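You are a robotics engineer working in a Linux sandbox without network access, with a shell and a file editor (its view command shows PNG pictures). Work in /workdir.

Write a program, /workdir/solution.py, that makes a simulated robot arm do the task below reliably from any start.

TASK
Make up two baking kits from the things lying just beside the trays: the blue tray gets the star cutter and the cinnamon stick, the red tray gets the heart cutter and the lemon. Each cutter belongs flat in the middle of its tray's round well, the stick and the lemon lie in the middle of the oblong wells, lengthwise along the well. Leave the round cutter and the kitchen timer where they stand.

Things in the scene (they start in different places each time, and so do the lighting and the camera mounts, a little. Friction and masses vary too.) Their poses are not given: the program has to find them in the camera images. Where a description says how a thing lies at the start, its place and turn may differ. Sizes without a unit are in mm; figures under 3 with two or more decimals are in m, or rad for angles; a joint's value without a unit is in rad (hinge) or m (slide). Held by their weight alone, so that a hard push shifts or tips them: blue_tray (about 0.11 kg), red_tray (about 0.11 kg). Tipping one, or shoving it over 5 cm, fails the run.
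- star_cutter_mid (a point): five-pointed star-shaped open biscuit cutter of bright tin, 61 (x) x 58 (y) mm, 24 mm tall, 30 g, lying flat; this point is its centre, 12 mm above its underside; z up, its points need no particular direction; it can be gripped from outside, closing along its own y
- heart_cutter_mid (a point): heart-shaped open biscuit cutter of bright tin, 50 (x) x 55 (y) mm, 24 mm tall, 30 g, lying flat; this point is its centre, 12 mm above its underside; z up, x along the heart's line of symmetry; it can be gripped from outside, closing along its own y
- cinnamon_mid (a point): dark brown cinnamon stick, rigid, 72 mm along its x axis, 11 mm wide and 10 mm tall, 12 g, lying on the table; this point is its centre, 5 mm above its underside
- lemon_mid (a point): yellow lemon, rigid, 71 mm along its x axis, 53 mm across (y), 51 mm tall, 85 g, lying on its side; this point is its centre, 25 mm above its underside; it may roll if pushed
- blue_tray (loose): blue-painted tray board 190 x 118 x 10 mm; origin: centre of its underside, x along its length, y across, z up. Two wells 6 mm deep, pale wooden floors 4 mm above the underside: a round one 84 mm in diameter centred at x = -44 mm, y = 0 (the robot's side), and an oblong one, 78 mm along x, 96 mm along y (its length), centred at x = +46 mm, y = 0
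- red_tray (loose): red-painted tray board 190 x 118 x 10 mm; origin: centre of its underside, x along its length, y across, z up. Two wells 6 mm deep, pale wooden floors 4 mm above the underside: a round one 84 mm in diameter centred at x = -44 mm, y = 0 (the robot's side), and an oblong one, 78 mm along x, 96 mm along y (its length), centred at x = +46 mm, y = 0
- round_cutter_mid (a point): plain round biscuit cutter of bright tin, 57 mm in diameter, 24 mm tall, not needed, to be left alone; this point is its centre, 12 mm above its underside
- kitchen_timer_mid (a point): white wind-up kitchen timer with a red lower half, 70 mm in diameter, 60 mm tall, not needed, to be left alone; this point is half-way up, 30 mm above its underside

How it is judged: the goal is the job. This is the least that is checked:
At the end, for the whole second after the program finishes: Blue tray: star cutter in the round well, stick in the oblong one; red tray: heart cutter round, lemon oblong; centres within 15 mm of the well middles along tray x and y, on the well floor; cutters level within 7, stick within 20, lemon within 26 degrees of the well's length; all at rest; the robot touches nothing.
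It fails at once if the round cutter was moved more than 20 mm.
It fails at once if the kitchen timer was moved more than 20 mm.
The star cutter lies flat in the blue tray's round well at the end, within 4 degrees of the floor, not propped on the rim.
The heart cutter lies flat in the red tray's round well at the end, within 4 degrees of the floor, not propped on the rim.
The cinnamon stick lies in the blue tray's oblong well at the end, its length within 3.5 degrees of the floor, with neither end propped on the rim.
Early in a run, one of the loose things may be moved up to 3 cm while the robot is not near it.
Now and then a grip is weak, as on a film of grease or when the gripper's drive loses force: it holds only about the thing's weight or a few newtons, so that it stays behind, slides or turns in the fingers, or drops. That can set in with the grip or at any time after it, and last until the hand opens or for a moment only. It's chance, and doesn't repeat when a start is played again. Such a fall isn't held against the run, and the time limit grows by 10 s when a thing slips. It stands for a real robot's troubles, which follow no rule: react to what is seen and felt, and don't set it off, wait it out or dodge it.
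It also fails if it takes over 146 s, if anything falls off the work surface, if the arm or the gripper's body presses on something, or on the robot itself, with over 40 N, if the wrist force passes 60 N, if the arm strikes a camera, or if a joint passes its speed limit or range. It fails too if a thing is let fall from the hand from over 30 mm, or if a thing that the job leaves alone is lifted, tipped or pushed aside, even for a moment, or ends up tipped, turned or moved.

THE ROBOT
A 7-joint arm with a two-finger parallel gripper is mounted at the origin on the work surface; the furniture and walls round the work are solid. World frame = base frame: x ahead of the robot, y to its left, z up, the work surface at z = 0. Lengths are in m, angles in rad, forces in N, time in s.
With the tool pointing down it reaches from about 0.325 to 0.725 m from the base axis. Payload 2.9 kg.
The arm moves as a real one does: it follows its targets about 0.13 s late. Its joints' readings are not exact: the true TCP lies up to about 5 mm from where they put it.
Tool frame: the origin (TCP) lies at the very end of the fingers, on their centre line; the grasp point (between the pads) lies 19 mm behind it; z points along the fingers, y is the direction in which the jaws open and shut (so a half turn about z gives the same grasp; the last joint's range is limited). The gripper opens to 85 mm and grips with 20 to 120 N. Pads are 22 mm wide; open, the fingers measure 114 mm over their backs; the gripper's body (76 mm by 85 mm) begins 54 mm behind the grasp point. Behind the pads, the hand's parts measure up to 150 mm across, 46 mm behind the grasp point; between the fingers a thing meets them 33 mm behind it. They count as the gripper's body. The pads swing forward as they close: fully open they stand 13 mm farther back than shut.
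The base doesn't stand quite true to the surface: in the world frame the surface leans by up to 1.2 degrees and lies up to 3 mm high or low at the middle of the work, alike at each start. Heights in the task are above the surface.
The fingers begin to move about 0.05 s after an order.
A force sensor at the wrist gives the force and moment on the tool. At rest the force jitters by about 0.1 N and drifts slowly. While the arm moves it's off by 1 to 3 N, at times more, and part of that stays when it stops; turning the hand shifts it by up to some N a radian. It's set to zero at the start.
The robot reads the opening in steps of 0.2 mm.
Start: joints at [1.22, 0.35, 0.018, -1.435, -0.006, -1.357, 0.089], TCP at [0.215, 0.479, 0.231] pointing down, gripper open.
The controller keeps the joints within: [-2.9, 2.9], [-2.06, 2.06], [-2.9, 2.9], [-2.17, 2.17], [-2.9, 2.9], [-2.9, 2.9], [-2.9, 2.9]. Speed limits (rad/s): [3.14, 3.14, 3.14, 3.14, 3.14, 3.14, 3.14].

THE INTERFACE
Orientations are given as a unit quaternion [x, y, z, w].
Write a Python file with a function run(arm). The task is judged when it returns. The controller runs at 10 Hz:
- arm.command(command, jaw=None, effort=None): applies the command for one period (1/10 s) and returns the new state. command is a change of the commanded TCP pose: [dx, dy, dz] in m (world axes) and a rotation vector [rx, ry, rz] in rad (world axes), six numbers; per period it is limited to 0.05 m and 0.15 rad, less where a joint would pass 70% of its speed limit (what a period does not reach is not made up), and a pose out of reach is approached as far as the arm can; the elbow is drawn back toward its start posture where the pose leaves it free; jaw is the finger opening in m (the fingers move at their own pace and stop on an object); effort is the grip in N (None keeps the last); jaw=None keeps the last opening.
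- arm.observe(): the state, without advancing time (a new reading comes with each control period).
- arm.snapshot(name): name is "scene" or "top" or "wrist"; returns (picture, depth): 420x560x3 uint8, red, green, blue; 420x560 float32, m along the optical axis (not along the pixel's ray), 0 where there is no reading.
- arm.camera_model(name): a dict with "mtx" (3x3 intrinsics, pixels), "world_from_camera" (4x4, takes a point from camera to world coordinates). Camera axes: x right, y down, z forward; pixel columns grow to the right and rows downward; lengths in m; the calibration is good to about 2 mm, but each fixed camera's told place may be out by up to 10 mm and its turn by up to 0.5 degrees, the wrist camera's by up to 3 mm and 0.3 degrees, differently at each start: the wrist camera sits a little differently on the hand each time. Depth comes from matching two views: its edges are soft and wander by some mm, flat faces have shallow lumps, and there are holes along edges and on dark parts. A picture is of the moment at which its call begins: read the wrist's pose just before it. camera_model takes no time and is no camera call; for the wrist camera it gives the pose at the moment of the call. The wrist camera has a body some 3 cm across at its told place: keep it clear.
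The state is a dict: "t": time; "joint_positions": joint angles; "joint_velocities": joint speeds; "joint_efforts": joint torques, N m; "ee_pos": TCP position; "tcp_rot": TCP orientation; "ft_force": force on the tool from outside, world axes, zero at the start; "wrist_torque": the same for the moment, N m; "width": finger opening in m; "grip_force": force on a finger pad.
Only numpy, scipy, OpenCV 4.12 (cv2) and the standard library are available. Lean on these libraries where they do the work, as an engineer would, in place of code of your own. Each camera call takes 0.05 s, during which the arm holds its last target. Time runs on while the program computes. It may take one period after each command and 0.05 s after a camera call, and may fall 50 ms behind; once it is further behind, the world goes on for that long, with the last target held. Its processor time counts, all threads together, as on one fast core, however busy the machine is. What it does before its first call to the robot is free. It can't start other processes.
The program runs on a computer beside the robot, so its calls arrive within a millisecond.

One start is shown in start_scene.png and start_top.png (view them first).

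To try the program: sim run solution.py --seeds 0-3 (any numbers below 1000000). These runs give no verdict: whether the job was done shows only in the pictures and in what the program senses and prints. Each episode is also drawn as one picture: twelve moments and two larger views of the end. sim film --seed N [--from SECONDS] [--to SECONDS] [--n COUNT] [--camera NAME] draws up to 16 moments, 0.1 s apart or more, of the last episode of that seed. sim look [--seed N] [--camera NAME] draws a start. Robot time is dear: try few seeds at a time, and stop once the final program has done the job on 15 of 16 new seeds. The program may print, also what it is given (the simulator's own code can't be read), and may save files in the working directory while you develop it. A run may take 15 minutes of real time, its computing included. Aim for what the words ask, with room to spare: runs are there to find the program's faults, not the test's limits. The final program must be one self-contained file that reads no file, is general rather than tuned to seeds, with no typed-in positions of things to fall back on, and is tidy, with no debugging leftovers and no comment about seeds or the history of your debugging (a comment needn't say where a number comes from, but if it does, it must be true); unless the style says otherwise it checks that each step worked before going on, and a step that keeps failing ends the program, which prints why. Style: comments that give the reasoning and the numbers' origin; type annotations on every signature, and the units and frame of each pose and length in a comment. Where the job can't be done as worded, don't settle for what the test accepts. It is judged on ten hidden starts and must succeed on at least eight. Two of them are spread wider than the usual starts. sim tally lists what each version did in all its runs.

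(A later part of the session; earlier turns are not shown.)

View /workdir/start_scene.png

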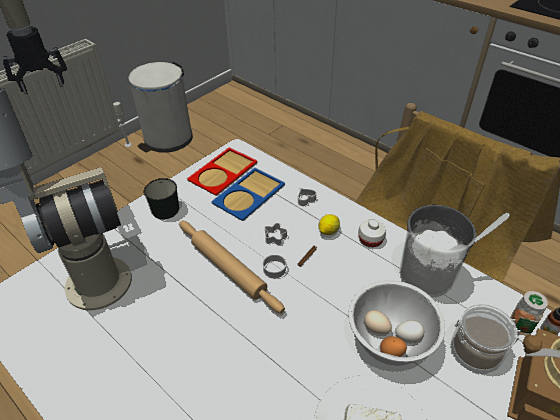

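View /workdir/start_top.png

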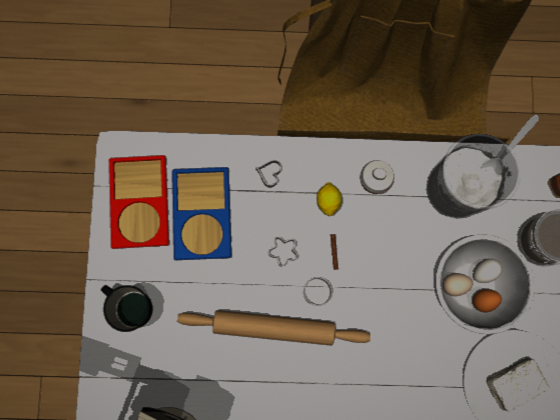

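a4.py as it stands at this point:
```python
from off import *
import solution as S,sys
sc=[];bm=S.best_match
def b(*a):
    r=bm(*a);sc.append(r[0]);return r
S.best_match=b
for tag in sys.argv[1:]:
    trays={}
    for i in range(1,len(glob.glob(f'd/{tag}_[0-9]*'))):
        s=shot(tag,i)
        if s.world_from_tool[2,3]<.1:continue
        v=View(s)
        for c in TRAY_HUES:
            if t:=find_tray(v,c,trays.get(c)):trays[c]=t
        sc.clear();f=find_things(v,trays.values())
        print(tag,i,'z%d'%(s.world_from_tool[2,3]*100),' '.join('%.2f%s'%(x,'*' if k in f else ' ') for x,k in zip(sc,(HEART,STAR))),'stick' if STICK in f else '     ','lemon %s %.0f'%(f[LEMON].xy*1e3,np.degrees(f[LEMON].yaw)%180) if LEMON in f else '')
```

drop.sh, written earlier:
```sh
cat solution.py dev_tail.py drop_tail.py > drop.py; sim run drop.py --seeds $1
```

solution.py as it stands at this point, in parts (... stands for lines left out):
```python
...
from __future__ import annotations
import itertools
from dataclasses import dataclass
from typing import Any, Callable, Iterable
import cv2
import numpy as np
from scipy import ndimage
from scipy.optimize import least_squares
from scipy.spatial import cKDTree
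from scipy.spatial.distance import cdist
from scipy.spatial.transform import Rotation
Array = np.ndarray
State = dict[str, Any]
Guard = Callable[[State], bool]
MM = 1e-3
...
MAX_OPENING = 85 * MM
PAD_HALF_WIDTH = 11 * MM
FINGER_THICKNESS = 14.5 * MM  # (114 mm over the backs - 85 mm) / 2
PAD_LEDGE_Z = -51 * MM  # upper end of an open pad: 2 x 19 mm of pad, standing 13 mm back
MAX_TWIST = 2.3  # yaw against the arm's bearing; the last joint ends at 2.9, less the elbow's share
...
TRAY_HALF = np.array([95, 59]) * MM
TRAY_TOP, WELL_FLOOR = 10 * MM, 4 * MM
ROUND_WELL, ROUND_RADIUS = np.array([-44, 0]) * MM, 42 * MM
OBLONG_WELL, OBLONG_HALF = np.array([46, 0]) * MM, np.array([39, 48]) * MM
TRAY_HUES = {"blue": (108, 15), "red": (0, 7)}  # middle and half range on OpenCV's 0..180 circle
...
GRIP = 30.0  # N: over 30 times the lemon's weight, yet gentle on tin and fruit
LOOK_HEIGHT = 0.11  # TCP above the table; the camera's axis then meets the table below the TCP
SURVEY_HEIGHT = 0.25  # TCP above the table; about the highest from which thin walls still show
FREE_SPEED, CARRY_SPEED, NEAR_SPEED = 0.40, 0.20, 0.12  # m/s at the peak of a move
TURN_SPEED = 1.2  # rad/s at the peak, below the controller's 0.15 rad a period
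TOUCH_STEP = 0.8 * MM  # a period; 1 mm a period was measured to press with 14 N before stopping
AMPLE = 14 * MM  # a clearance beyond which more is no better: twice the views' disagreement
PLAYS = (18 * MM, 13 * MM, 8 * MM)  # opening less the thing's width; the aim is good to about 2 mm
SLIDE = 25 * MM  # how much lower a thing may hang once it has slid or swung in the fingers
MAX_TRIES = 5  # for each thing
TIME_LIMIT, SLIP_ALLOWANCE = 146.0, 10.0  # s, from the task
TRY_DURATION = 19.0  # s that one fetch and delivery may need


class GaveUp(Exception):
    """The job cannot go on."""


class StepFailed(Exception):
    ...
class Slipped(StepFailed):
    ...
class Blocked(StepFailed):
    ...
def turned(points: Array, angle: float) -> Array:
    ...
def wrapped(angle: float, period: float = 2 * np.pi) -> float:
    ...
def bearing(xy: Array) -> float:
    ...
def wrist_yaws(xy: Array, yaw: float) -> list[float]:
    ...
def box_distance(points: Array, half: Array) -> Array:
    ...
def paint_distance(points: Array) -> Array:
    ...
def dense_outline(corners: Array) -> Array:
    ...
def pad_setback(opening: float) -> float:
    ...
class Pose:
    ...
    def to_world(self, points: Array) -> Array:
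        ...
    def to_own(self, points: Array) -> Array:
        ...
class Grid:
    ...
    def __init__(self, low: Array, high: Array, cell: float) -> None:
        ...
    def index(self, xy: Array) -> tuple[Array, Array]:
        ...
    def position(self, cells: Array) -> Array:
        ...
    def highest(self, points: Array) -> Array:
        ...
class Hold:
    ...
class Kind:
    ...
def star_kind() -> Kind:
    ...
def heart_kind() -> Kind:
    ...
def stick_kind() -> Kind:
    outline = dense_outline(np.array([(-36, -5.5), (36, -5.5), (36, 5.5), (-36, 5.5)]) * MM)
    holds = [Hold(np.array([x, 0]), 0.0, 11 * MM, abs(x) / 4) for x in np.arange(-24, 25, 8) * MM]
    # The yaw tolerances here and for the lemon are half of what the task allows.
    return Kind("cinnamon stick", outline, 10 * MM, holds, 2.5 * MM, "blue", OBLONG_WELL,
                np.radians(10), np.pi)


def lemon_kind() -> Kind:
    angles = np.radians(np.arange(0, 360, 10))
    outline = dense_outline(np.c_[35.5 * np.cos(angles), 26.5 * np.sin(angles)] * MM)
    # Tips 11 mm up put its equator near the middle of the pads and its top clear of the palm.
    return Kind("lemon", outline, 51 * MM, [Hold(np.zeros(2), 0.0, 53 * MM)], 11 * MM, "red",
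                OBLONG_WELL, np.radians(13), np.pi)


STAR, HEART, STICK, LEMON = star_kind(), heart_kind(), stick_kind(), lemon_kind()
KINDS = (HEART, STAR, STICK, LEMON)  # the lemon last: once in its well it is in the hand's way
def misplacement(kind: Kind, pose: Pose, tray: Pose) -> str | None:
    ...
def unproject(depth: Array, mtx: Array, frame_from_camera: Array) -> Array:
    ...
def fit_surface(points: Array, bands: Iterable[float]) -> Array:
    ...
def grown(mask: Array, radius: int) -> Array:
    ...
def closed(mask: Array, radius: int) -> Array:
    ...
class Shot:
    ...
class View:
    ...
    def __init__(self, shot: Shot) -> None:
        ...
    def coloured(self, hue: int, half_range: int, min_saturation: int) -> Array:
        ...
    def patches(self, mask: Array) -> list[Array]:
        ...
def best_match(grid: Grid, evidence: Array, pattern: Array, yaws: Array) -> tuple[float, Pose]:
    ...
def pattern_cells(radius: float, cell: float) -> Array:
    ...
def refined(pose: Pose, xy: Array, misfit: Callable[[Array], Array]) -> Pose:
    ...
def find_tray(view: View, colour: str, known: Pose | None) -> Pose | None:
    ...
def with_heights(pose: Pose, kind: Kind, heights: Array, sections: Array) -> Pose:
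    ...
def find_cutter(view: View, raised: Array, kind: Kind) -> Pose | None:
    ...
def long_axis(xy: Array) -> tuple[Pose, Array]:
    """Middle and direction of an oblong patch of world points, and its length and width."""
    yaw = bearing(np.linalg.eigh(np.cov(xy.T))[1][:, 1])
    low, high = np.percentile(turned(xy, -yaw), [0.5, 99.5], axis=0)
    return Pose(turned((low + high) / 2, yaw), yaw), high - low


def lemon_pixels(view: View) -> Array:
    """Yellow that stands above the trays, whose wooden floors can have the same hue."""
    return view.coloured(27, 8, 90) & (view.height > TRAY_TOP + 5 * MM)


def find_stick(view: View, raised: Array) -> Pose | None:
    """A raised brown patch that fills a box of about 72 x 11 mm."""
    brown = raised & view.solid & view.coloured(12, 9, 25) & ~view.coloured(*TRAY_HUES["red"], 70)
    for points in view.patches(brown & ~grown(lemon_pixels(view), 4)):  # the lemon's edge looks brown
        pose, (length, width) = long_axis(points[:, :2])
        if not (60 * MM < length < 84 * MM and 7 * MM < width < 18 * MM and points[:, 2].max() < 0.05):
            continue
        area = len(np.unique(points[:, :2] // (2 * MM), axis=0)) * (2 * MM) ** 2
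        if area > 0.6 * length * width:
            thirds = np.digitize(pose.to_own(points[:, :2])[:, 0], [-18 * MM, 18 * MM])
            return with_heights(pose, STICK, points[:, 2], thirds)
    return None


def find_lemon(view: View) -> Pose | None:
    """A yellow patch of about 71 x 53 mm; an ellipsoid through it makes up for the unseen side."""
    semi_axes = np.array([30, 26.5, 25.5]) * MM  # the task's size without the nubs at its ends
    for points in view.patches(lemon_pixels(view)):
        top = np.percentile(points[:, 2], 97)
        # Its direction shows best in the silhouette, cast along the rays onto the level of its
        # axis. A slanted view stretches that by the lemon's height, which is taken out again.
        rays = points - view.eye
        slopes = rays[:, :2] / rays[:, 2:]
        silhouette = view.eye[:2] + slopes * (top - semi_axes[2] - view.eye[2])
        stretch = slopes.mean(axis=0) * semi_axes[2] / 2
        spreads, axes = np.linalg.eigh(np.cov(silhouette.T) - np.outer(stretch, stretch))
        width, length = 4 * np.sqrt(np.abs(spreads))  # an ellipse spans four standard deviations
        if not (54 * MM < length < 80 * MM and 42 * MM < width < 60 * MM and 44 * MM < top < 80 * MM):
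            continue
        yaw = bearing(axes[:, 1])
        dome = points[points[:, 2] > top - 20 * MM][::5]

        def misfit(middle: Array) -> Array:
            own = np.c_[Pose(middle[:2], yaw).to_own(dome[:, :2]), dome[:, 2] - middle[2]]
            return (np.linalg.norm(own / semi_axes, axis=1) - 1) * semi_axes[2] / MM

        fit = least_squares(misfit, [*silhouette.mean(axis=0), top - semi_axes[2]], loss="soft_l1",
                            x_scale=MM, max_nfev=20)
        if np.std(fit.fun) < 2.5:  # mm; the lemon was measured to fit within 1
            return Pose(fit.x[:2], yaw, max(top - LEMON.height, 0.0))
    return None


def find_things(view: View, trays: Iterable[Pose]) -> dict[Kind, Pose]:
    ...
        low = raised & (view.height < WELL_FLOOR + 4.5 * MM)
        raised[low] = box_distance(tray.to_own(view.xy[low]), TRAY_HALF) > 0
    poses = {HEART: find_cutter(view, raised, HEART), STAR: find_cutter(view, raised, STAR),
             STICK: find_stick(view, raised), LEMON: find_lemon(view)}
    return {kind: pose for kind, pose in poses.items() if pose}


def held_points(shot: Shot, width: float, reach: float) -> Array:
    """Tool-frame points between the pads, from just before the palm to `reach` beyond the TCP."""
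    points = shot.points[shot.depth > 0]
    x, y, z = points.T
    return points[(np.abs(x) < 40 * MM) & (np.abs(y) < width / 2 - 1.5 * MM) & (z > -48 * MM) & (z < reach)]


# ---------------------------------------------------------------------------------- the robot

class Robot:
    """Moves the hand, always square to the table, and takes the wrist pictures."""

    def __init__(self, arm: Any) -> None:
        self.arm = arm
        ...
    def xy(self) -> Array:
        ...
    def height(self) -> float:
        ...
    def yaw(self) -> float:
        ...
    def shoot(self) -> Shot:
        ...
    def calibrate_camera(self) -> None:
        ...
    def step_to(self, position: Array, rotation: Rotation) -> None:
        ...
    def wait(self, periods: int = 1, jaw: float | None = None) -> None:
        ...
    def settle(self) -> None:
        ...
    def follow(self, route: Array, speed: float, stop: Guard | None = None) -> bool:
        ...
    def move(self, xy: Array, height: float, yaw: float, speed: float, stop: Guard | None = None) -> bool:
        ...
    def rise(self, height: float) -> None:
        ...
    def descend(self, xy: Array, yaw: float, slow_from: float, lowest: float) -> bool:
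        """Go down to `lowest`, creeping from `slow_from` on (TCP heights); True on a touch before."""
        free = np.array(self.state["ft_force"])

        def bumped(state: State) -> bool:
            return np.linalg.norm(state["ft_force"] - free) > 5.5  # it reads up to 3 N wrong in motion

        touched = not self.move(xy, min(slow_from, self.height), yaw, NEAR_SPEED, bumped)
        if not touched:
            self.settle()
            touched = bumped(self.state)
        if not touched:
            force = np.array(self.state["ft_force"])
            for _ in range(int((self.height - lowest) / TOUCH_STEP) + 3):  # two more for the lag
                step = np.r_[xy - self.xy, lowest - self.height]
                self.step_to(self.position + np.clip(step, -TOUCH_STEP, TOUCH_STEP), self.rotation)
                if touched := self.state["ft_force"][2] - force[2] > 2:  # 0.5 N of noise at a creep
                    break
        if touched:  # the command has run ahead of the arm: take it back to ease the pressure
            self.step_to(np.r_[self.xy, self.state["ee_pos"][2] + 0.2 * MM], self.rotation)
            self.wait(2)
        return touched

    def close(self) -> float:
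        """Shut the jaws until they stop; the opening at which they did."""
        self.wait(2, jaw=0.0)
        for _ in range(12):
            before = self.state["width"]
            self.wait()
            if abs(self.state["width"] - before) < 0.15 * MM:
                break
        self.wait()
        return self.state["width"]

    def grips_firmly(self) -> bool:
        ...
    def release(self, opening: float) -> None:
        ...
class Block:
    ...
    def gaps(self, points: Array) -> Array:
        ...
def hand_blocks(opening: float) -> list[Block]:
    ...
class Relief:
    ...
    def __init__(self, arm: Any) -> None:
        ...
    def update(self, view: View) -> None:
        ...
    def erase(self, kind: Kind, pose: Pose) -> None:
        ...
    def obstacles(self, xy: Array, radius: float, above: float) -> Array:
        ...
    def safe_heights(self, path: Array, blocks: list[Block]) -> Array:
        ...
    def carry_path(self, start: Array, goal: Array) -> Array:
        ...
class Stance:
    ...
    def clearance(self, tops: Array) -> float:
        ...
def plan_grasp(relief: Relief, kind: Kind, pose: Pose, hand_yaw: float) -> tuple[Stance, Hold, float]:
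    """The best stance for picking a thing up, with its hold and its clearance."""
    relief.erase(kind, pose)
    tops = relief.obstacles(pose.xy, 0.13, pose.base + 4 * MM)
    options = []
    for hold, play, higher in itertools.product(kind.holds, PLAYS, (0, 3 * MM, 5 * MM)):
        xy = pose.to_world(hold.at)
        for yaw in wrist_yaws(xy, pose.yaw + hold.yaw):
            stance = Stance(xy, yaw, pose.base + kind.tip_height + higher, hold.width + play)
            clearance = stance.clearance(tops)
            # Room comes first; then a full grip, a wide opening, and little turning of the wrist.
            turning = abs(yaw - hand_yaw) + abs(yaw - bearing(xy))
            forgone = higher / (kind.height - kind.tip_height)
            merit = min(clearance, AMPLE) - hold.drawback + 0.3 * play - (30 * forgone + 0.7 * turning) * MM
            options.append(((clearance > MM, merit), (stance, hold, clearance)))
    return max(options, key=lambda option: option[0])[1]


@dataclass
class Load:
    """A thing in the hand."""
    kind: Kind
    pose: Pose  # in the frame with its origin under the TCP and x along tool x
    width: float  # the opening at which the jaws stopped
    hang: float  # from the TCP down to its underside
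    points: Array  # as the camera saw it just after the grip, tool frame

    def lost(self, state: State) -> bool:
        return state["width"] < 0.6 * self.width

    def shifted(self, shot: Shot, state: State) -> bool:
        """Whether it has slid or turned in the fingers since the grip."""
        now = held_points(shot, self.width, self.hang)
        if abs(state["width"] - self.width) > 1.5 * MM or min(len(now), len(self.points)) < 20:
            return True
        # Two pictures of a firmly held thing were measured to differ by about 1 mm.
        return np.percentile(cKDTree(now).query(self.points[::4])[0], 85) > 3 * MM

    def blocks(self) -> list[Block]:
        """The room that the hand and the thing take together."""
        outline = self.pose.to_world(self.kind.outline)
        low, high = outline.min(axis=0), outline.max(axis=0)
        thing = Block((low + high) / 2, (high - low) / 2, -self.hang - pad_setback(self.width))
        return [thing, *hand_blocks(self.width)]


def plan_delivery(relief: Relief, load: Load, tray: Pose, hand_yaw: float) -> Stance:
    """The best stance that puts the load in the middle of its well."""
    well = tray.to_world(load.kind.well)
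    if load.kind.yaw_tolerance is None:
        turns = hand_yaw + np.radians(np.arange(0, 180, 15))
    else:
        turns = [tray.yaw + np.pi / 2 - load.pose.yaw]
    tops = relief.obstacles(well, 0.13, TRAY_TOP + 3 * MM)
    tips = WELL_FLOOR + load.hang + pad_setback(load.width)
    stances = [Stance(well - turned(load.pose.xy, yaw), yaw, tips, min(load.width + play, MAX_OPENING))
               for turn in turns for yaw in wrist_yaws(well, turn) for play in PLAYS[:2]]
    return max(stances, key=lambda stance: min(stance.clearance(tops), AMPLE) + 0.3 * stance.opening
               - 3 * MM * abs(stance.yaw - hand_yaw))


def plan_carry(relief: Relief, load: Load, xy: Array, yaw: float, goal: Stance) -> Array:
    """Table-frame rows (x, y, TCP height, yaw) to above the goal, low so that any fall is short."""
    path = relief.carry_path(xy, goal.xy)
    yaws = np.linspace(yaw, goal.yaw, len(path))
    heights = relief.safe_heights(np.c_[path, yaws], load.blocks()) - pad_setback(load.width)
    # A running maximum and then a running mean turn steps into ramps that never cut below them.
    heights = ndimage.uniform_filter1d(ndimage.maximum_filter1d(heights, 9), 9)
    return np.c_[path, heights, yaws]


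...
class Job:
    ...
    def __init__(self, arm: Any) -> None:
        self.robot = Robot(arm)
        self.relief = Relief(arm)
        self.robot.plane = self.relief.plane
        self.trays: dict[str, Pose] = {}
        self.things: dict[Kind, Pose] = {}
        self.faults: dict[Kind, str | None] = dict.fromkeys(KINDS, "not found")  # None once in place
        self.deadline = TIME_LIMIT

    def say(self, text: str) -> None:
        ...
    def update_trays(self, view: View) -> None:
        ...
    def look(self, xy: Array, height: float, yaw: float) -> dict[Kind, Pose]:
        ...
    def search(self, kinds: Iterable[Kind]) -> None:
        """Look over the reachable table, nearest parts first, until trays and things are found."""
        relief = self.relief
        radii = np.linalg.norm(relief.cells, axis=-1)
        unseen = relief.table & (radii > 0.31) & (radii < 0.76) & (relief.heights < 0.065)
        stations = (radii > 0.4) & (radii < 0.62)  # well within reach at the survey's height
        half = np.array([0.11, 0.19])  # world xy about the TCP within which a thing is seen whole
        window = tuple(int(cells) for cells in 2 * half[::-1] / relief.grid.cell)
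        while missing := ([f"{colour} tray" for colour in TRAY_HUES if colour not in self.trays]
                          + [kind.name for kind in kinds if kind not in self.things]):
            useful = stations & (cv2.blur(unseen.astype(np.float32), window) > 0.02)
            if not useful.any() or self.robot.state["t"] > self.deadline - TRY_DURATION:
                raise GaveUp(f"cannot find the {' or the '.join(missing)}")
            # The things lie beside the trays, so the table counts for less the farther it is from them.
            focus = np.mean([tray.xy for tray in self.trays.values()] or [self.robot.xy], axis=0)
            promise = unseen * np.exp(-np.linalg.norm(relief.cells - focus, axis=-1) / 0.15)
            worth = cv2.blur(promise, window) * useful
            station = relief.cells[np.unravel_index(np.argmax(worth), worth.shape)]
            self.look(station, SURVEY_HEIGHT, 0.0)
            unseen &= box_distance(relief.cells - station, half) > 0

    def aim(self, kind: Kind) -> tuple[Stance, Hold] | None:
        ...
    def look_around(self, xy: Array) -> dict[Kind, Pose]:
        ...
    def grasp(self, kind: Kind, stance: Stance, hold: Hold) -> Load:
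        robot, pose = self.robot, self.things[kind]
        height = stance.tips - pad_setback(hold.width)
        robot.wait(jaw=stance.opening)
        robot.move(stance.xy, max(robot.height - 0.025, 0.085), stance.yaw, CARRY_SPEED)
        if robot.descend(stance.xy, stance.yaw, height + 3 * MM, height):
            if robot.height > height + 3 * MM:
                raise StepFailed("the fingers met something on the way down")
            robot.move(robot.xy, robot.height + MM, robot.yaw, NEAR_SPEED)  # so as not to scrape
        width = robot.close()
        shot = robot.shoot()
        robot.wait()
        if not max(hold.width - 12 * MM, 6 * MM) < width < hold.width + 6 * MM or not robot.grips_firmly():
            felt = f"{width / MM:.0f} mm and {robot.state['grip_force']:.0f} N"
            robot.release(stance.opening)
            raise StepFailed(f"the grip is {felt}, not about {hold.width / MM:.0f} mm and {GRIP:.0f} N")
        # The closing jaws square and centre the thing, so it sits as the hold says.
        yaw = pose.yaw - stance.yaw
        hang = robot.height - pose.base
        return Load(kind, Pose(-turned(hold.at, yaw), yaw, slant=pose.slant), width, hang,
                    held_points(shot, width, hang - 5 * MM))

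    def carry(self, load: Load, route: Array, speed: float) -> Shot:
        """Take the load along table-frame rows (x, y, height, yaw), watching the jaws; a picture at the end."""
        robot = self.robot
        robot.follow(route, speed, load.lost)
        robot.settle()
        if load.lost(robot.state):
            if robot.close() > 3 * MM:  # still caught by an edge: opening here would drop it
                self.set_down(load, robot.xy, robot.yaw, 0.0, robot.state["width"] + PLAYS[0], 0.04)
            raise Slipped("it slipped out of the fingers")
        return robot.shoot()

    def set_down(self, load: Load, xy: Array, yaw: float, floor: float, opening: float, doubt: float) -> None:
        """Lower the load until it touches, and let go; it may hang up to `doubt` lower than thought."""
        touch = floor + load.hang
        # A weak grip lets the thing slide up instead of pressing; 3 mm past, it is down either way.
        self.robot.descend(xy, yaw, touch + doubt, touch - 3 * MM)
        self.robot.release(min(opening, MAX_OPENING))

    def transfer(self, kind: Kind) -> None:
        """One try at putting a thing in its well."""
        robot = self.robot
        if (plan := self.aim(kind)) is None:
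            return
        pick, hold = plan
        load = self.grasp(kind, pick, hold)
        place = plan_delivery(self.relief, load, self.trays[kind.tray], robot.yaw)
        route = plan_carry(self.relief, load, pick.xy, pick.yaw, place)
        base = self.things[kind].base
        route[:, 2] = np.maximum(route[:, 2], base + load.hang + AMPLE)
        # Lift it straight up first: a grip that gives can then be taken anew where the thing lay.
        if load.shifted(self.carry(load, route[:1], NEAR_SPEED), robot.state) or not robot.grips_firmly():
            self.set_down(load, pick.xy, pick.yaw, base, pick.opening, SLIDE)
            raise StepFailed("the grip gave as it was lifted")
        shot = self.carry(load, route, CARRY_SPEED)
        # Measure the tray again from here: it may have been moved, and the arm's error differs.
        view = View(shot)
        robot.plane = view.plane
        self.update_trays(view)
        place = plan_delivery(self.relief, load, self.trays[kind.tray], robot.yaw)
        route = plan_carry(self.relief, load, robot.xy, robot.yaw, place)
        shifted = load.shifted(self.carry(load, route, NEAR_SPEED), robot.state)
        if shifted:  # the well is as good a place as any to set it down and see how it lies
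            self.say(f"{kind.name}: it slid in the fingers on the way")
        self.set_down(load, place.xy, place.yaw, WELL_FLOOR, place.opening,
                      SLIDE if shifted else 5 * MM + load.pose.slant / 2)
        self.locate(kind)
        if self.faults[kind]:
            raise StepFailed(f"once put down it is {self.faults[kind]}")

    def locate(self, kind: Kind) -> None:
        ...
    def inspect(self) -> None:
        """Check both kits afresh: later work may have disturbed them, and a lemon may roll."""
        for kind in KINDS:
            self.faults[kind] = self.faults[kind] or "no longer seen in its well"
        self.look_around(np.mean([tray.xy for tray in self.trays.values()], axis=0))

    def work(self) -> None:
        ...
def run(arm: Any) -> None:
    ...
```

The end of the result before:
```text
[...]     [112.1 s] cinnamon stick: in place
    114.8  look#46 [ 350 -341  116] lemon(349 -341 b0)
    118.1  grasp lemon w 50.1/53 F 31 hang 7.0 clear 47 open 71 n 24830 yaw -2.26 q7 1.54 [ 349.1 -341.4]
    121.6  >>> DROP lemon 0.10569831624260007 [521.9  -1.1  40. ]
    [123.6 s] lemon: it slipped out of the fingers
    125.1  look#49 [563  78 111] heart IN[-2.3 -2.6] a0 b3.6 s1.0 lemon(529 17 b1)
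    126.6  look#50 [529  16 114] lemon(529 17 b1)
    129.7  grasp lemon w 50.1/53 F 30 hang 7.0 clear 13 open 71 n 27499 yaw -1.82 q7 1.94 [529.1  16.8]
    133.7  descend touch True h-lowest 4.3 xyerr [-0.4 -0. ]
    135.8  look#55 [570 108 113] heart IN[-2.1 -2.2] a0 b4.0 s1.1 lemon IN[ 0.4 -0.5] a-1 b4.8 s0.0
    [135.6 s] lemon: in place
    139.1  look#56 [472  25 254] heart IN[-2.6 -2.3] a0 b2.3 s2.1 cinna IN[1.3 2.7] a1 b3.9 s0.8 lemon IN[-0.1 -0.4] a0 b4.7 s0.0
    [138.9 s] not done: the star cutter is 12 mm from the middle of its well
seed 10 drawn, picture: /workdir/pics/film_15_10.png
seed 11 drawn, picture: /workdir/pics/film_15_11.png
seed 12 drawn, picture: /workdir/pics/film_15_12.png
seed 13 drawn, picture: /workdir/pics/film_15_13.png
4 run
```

```bash
cd /workdir; cat ed.py - > p3.py <<'E'
rep("view.patches(brown & ~grown(lemon_pixels(view), 4)):  # the lemon's edge looks brown","view.patches(brown):")
span('def lemon_pixels','def find_stick','')
rep('''    for points in view.patches(lemon_pixels(view)):
''','''    # Only what stands above the trays counts: their wooden floors can have the same hue.
    for points in view.patches(view.coloured(27, 8, 90) & (view.height > TRAY_TOP + 5 * MM)):
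''')
rep('''        if area > 0.6 * length * width:
''','''        if area > 0.6 * length * width:  # unlike the brownish arc along a lemon's edge
''')
span('def held_points','# ---------------------------------------------------------------------------------- the robot','')
span('''    points: Array  # as the camera saw it just''','''    def lost''','''    first_shot: Shot  # taken just after the grip

''')
span('''    def shifted(self''','''def plan_delivery''','''    def block(self) -> Block:
        outline = self.pose.to_world(self.kind.outline)
        low, high = outline.min(axis=0), outline.max(axis=0)
        return Block((low + high) / 2, (high - low) / 2, -self.hang - pad_setback(self.width))

    def points(self, shot: Shot, above: float) -> Array:
        """Tool-frame points of the thing between the pads, from `above` its underside up."""
        points, block = shot.points[shot.depth > 0], self.block()
        x, y, z = points.T
        return points[(np.abs(x - block.middle[0]) < block.half[0]) & (np.abs(y) < self.width / 2 - 1.5 * MM)
                      & (z > self.hang - self.kind.height - 4 * MM) & (z < self.hang - above)]

    def shifted(self, shot: Shot, state: State) -> bool:
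        """Whether it has slid or turned in the fingers since the grip."""
        # Of the first picture only the upper half counts: lower down it may show a tray's rim.
        then, now = self.points(self.first_shot, self.kind.height * 0.55), self.points(shot, 0.0)
        if abs(state["width"] - self.width) > 1.5 * MM or min(len(then), len(now)) < 20:
            return True
        # Two pictures of a firmly held thing were measured to differ by about 1 mm.
        return np.percentile(cKDTree(now).query(then[::4])[0], 85) > 3 * MM


''')
rep('''    heights = relief.safe_heights(np.c_[path, yaws], load.blocks()) - pad_setback(load.width)
''','''    blocks = [load.block(), *hand_blocks(load.width)]
    heights = relief.safe_heights(np.c_[path, yaws], blocks) - pad_setback(load.width)
''')
span('''        hang = robot.height - pose.base
''','''    def carry(self''','''        in_hand = Pose(-turned(hold.at, yaw), yaw, slant=pose.slant)
        return Load(kind, in_hand, width, robot.height - pose.base, shot)

''')
span('''        touched = not self.move(xy, min(slow_from''','''    def close(self''','''        if self.move(xy, min(slow_from, self.height), yaw, NEAR_SPEED, bumped):
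            self.settle()
        if bumped(self.state):  # the creep will tell whether there really is something
            self.ease_off(1.5 * MM)
        force = np.array(self.state["ft_force"])
        for _ in range(int((self.height - lowest) / TOUCH_STEP) + 3):  # two more for the lag
            step = np.r_[xy - self.xy, lowest - self.height]
            self.step_to(self.position + np.clip(step, -TOUCH_STEP, TOUCH_STEP), self.rotation)
            if self.state["ft_force"][2] - force[2] > 2:  # four times the noise at a creep
                self.ease_off(0.2 * MM)
                return True
        return False

    def ease_off(self, gap: float) -> None:
        """At a touch the command has run on ahead of the arm: take it back to `gap` above the arm."""
        self.step_to(np.r_[self.xy, self.state["ee_pos"][2] + gap], self.rotation)
        self.wait(3)

''')
rep('''for x in np.arange(-24, 25, 8) * MM]
''','''for x in np.arange(-24, 25, 8) * MM]
    holds.append(Hold(np.zeros(2), np.pi / 2, 72 * MM, AMPLE))  # by its ends, if it lies along something
''')
rep('''    # Tips 11 mm up put''','''    holds = [Hold(np.zeros(2), 0.0, 53 * MM)]
    holds += [Hold(np.zeros(2), np.radians(turn), 56 * MM, 10 * MM) for turn in (-25, 25)]  # if hemmed in
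    # Tips 11 mm up put''')
rep('''    return Kind("lemon", outline, 51 * MM, [Hold(np.zeros(2), 0.0, 53 * MM)], 11 * MM, "red",
                OBLONG_WELL, np.radians(13), np.pi)''','''    return Kind("lemon", outline, 51 * MM, holds, 11 * MM, "red", OBLONG_WELL, np.radians(13), np.pi)''')
rep('''            stance = Stance(xy, yaw, pose.base + kind.tip_height + higher, hold.width + play)
''','''            stance = Stance(xy, yaw, pose.base + kind.tip_height + higher, min(hold.width + play, MAX_OPENING))
''')
rep('TRY_DURATION = 19.0  # s that one fetch and delivery may need','TRY_DURATION = 12.0  # s for the shortest try, which sets a thing straight in its well')
rep('''        self.deadline = TIME_LIMIT
''','''        self.handled = False  # whether anything has been touched since the last inspection
        self.deadline = TIME_LIMIT

    def has_time(self) -> bool:
        return self.robot.state["t"] < self.deadline - TRY_DURATION
''')
rep('if not useful.any() or self.robot.state["t"] > self.deadline - TRY_DURATION:','if not (useful.any() and self.has_time()):')
rep('''        robot.wait(jaw=stance.opening)
''','''        self.handled = True
        robot.wait(jaw=stance.opening)
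''')
rep('''    def transfer(self, kind: Kind) -> None:
        """One try at putting a thing in its well."""''','''    def transfer(self, kind: Kind, choosy: bool) -> None:
        """One try at putting a thing in its well; unless `choosy`, any grip that lifts it will do."""''')
rep('''        if load.shifted(self.carry(load, route[:1], NEAR_SPEED), robot.state) or not robot.grips_firmly():
''','''        shot = self.carry(load, route[:1], NEAR_SPEED)
        if choosy and (load.shifted(shot, robot.state) or not robot.grips_firmly()):
''')
span('''        for kind in KINDS:
            self.faults[kind] = self.faults[kind] or''','''def run(''','''        self.handled = False
        for kind in KINDS:  # one that the fingers hide from this view gets a close look of its own
            self.faults[kind] = self.faults[kind] or "no longer seen in its well"
        self.look_around(np.mean([tray.xy for tray in self.trays.values()], axis=0))

    def persevere(self, kind: Kind) -> None:
        """Try a thing until it is in place, hemmed in, or out of tries."""
        while self.faults[kind] and self.tries[kind] < MAX_TRIES:
            if not self.has_time():
                raise GaveUp("there is no time for another try")
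            self.tries[kind] += 1
            try:
                self.transfer(kind, choosy=self.tries[kind] <= 2)
                self.say(f"{kind.name}: in place")
            except Blocked as failure:
                self.say(f"{kind.name}: {failure}")
                return
            except StepFailed as failure:
                self.say(f"{kind.name}: {failure}")
                if isinstance(failure, Slipped):
                    self.deadline += SLIP_ALLOWANCE
                self.locate(kind)

    def work(self) -> None:
        """Go round the things until all are seen in place; moving some may make room for others."""
        self.robot.calibrate_camera()
        self.search(KINDS)
        while due := [kind for kind in KINDS if self.faults[kind]]:
            if all(self.tries[kind] == MAX_TRIES for kind in due):
                raise GaveUp(f"{MAX_TRIES} tries have failed")
            for kind in due:
                self.persevere(kind)
            if self.handled and self.has_time():
                self.inspect()


''')
rep('''        self.handled = False  # whether''','''        self.tries = dict.fromkeys(KINDS, 0)
        self.handled = False  # whether''')
rep('MAX_TRIES = 5','MAX_TRIES = 6')
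open('solution.py','w').write(s)
E
python3 p3.py;  python3 a4.py 651385 138520 987863 501151 130610 013920 700098 085178 > b1; diff b0 b1; python3 a4.py 503609 | head -2
cat > alt_tail.py <<'E'

del STICK.holds[:-1]; del LEMON.holds[0]
E
cat solution.py dev_tail.py alt_tail.py > alt.py; sim run alt.py --seeds 14 | grep -vE "touch False" | tail -n +19 ;  bash drop.sh 13,15,16 | grep -vE "shifted False|touch False"
```

```text
85c85
< 130610 39 z11 0.95* 0.31  stick lemon [550.7 -55.3] 87
---
> 130610 39 z11 0.95* 0.31        lemon [550.7 -55.3] 87
503609 1 z25 0.41  0.90*       lemon [ 453.5 -197.7] 172
503609 2 z25 0.52  0.93*       lemon [ 453.  -197.9] 171
      File "/workdir/alt.py", line 1048, in w
        r=o(*a,**k);f(r,*a);return r
                    ~^^^^^^
      File "/workdir/alt.py", line 1055, in <lambda>
        wrap(Job,'grasp',lambda r,s,k,st,h:print(T(),' grasp',k.name,'w %.1f/%.0f F %.0f hang %.1f clear %.0f open %.0f n %d yaw %.2f q7 %.2f'%(r.width*1e3,h.width*1e3,s.robot.state['grip_force'],r.hang*1e3,st.clearance(s.relief.obstacles(st.xy,.13,.005))*1e3,st.opening*1e3,len(r.points),st.yaw,s.robot.state['joint_positions'][6]),st.xy*1e3))
                                                                                                                                                                                                                                                                                   ~~~^^^^^^^^^^
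    TypeError: object of type 'method' has no len()
    tag 926324
    cam [-0.7  0.1 -0.3]
      3.4  look#1 [408   5 255]
      5.5  look#2 [518 -37 254] star (421 -254 b0)
      8.1  look#3 [ 372 -328  254] heart(474 -387 b0) star (420 -255 b0)
     10.2  look#4 [ 525 -328  254] heart(475 -386 b0) star (420 -256 b0) cinna(518 -302 b0) lemon(580 -283 b1)
     12.4  look#5 [ 467 -388  111] heart(475 -387 b0)
seed 14 drawn, picture: /workdir/pics/film_16_14.png
1 run
seed 13: stopped at 14.58 s: the program stopped with an error, or used up its computing time (14.58 s, 0.48 s of it while the program computed)
  peaks (forces smoothed over 0.04 s; joint_speed as a share of its limit): {'wrist_N': 5.38, 'joint_speed': 0.26}
  printed:
    Traceback (most recent call last):
      File "/workdir/drop.py", line 1090, in run
        _run2(A())
        ~~~~~^^^^^
      File "/workdir/drop.py", line 1065, in run
        try:_run(arm)
            ~~~~^^^^^
      File "/workdir/drop.py", line 1030, in run
        job.work()
        ~~~~~~~~^^
      File "/workdir/drop.py", line 1021, in work
        self.persevere(kind)
        ~~~~~~~~~~~~~~^^^^^^
      File "/workdir/drop.py", line 1002, in persevere
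        self.transfer(kind, choosy=self.tries[kind] <= 2)
        ~~~~~~~~~~~~~^^^^^^^^^^^^^^^^^^^^^^^^^^^^^^^^^^^^
      File "/workdir/drop.py", line 955, in transfer
        load = self.grasp(kind, pick, hold)
      File "/workdir/drop.py", line 1048, in w
        r=o(*a,**k);f(r,*a);return r
                    ~^^^^^^
      File "/workdir/drop.py", line 1055, in <lambda>
        wrap(Job,'grasp',lambda r,s,k,st,h:print(T(),' grasp',k.name,'w %.1f/%.0f F %.0f hang %.1f clear %.0f open %.0f n %d yaw %.2f q7 %.2f'%(r.width*1e3,h.width*1e3,s.robot.state['grip_force'],r.hang*1e3,st.clearance(s.relief.obstacles(st.xy,.13,.005))*1e3,st.opening*1e3,len(r.points),st.yaw,s.robot.state['joint_positions'][6]),st.xy*1e3))
                                                                                                                                                                                                                                                                                   ~~~^^^^^^^^^^
    TypeError: object of type 'method' has no len()
    tag 259574
    cam [ 0.6  0.8 -1.1]
      3.4  look#1 [411  -3 263] star (391 -174 b0)
      5.5  look#2 [527 -31 255]
      8.0  look#3 [ 375 -328  255] heart(436 -429 b0) star (389 -176 b0) lemon(350 -341 b1)
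     10.1  look#4 [ 534 -313  254] cinna(504 -322 b0) lemon(351 -341 b0)
     11.7  look#5 [ 435 -422  115] heart(436 -429 b0) cinna(503 -322 b1)
seed 15: stopped at 14.89 s: the program stopped with an error, or used up its computing time (14.89 s, 0.59 s of it while the program computed)
  peaks (forces smoothed over 0.04 s; joint_speed as a share of its limit): {'wrist_N': 6.08, 'joint_speed': 0.31}
  printed:
    Traceback (most recent call last):
      File "/workdir/drop.py", line 1090, in run
        _run2(A())
        ~~~~~^^^^^
      File "/workdir/drop.py", line 1065, in run
        try:_run(arm)
            ~~~~^^^^^
      File "/workdir/drop.py", line 1030, in run
        job.work()
        ~~~~~~~~^^
      File "/workdir/drop.py", line 1021, in work
        self.persevere(kind)
        ~~~~~~~~~~~~~~^^^^^^
      File "/workdir/drop.py", line 1002, in persevere
        self.transfer(kind, choosy=self.tries[kind] <= 2)
        ~~~~~~~~~~~~~^^^^^^^^^^^^^^^^^^^^^^^^^^^^^^^^^^^^
      File "/workdir/drop.py", line 955, in transfer
        load = self.grasp(kind, pick, hold)
      File "/workdir/drop.py", line 1048, in w
        r=o(*a,**k);f(r,*a);return r
                    ~^^^^^^
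      File "/workdir/drop.py", line 1055, in <lambda>
        wrap(Job,'grasp',lambda r,s,k,st,h:print(T(),' grasp',k.name,'w %.1f/%.0f F %.0f hang %.1f clear %.0f open %.0f n %d yaw %.2f q7 %.2f'%(r.width*1e3,h.width*1e3,s.robot.state['grip_force'],r.hang*1e3,st.clearance(s.relief.obstacles(st.xy,.13,.005))*1e3,st.opening*1e3,len(r.points),st.yaw,s.robot.state['joint_positions'][6]),st.xy*1e3))
                                                                                                                                                                                                                                                                                   ~~~^^^^^^^^^^
    TypeError: object of type 'method' has no len()
    tag 752278
    cam [ 1.2 -3.3 -1.5]
      3.4  look#1 [411   1 254] star (486 -223 b0)
      5.6  look#2 [521 -67 253] heart(409 -264 b0) star (486 -223 b0)
      8.2  look#3 [ 354 -328  255] heart(408 -265 b0) cinna(380 -426 b0)
     10.4  look#4 [ 528 -322  252] heart(408 -264 b0) star (485 -224 b0) lemon(575 -362 b1)
     11.9  look#5 [ 407 -271  114] heart(410 -265 b0) star (486 -224 b0)
seed 16: stopped at 13.67 s: the program stopped with an error, or used up its computing time (13.67 s, 0.53 s of it while the program computed)
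  peaks (forces smoothed over 0.04 s; joint_speed as a share of its limit): {'wrist_N': 7.18, 'joint_speed': 0.32}
  printed:
    Traceback (most recent call last):
      File "/workdir/drop.py", line 1090, in run
        _run2(A())
        ~~~~~^^^^^
      File "/workdir/drop.py", line 1065, in run
        try:_run(arm)
            ~~~~^^^^^
      File "/workdir/drop.py", line 1030, in run
        job.work()
        ~~~~~~~~^^
      File "/workdir/drop.py", line 1021, in work
        self.persevere(kind)
        ~~~~~~~~~~~~~~^^^^^^
      File "/workdir/drop.py", line 1002, in persevere
        self.transfer(kind, choosy=self.tries[kind] <= 2)
        ~~~~~~~~~~~~~^^^^^^^^^^^^^^^^^^^^^^^^^^^^^^^^^^^^
      File "/workdir/drop.py", line 955, in transfer
        load = self.grasp(kind, pick, hold)
      File "/workdir/drop.py", line 1048, in w
        r=o(*a,**k);f(r,*a);return r
                    ~^^^^^^
      File "/workdir/drop.py", line 1055, in <lambda>
        wrap(Job,'grasp',lambda r,s,k,st,h:print(T(),' grasp',k.name,'w %.1f/%.0f F %.0f hang %.1f clear %.0f open %.0f n %d yaw %.2f q7 %.2f'%(r.width*1e3,h.width*1e3,s.robot.state['grip_force'],r.hang*1e3,st.clearance(s.relief.obstacles(st.xy,.13,.005))*1e3,st.opening*1e3,len(r.points),st.yaw,s.robot.state['joint_positions'][6]),st.xy*1e3))
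                                                                                                                                                                                                                                                                                   ~~~^^^^^^^^^^
    TypeError: object of type 'method' has no len()
    tag 366207
    cam [-0.9 -1.2 -1.5]
      3.6  look#1 [411 -15 260] star (381 -260 b0) cinna(463 -213 b0)
      5.7  look#2 [515 -52 254] star (381 -261 b0) cinna(463 -213 b0) lemon(558 -244 b1)
      8.2  look#3 [ 351 -328  255] heart(437 -359 b0) star (380 -262 b0) cinna(461 -214 b0)
     10.4  look#4 [ 439 -352  113] heart(438 -359 b0) star (381 -262 b0)
seed 13 drawn, picture: /workdir/pics/film_19_13.png
seed 15 drawn, picture: /workdir/pics/film_19_15.png
seed 16 drawn, picture: /workdir/pics/film_19_16.png
3 run
```

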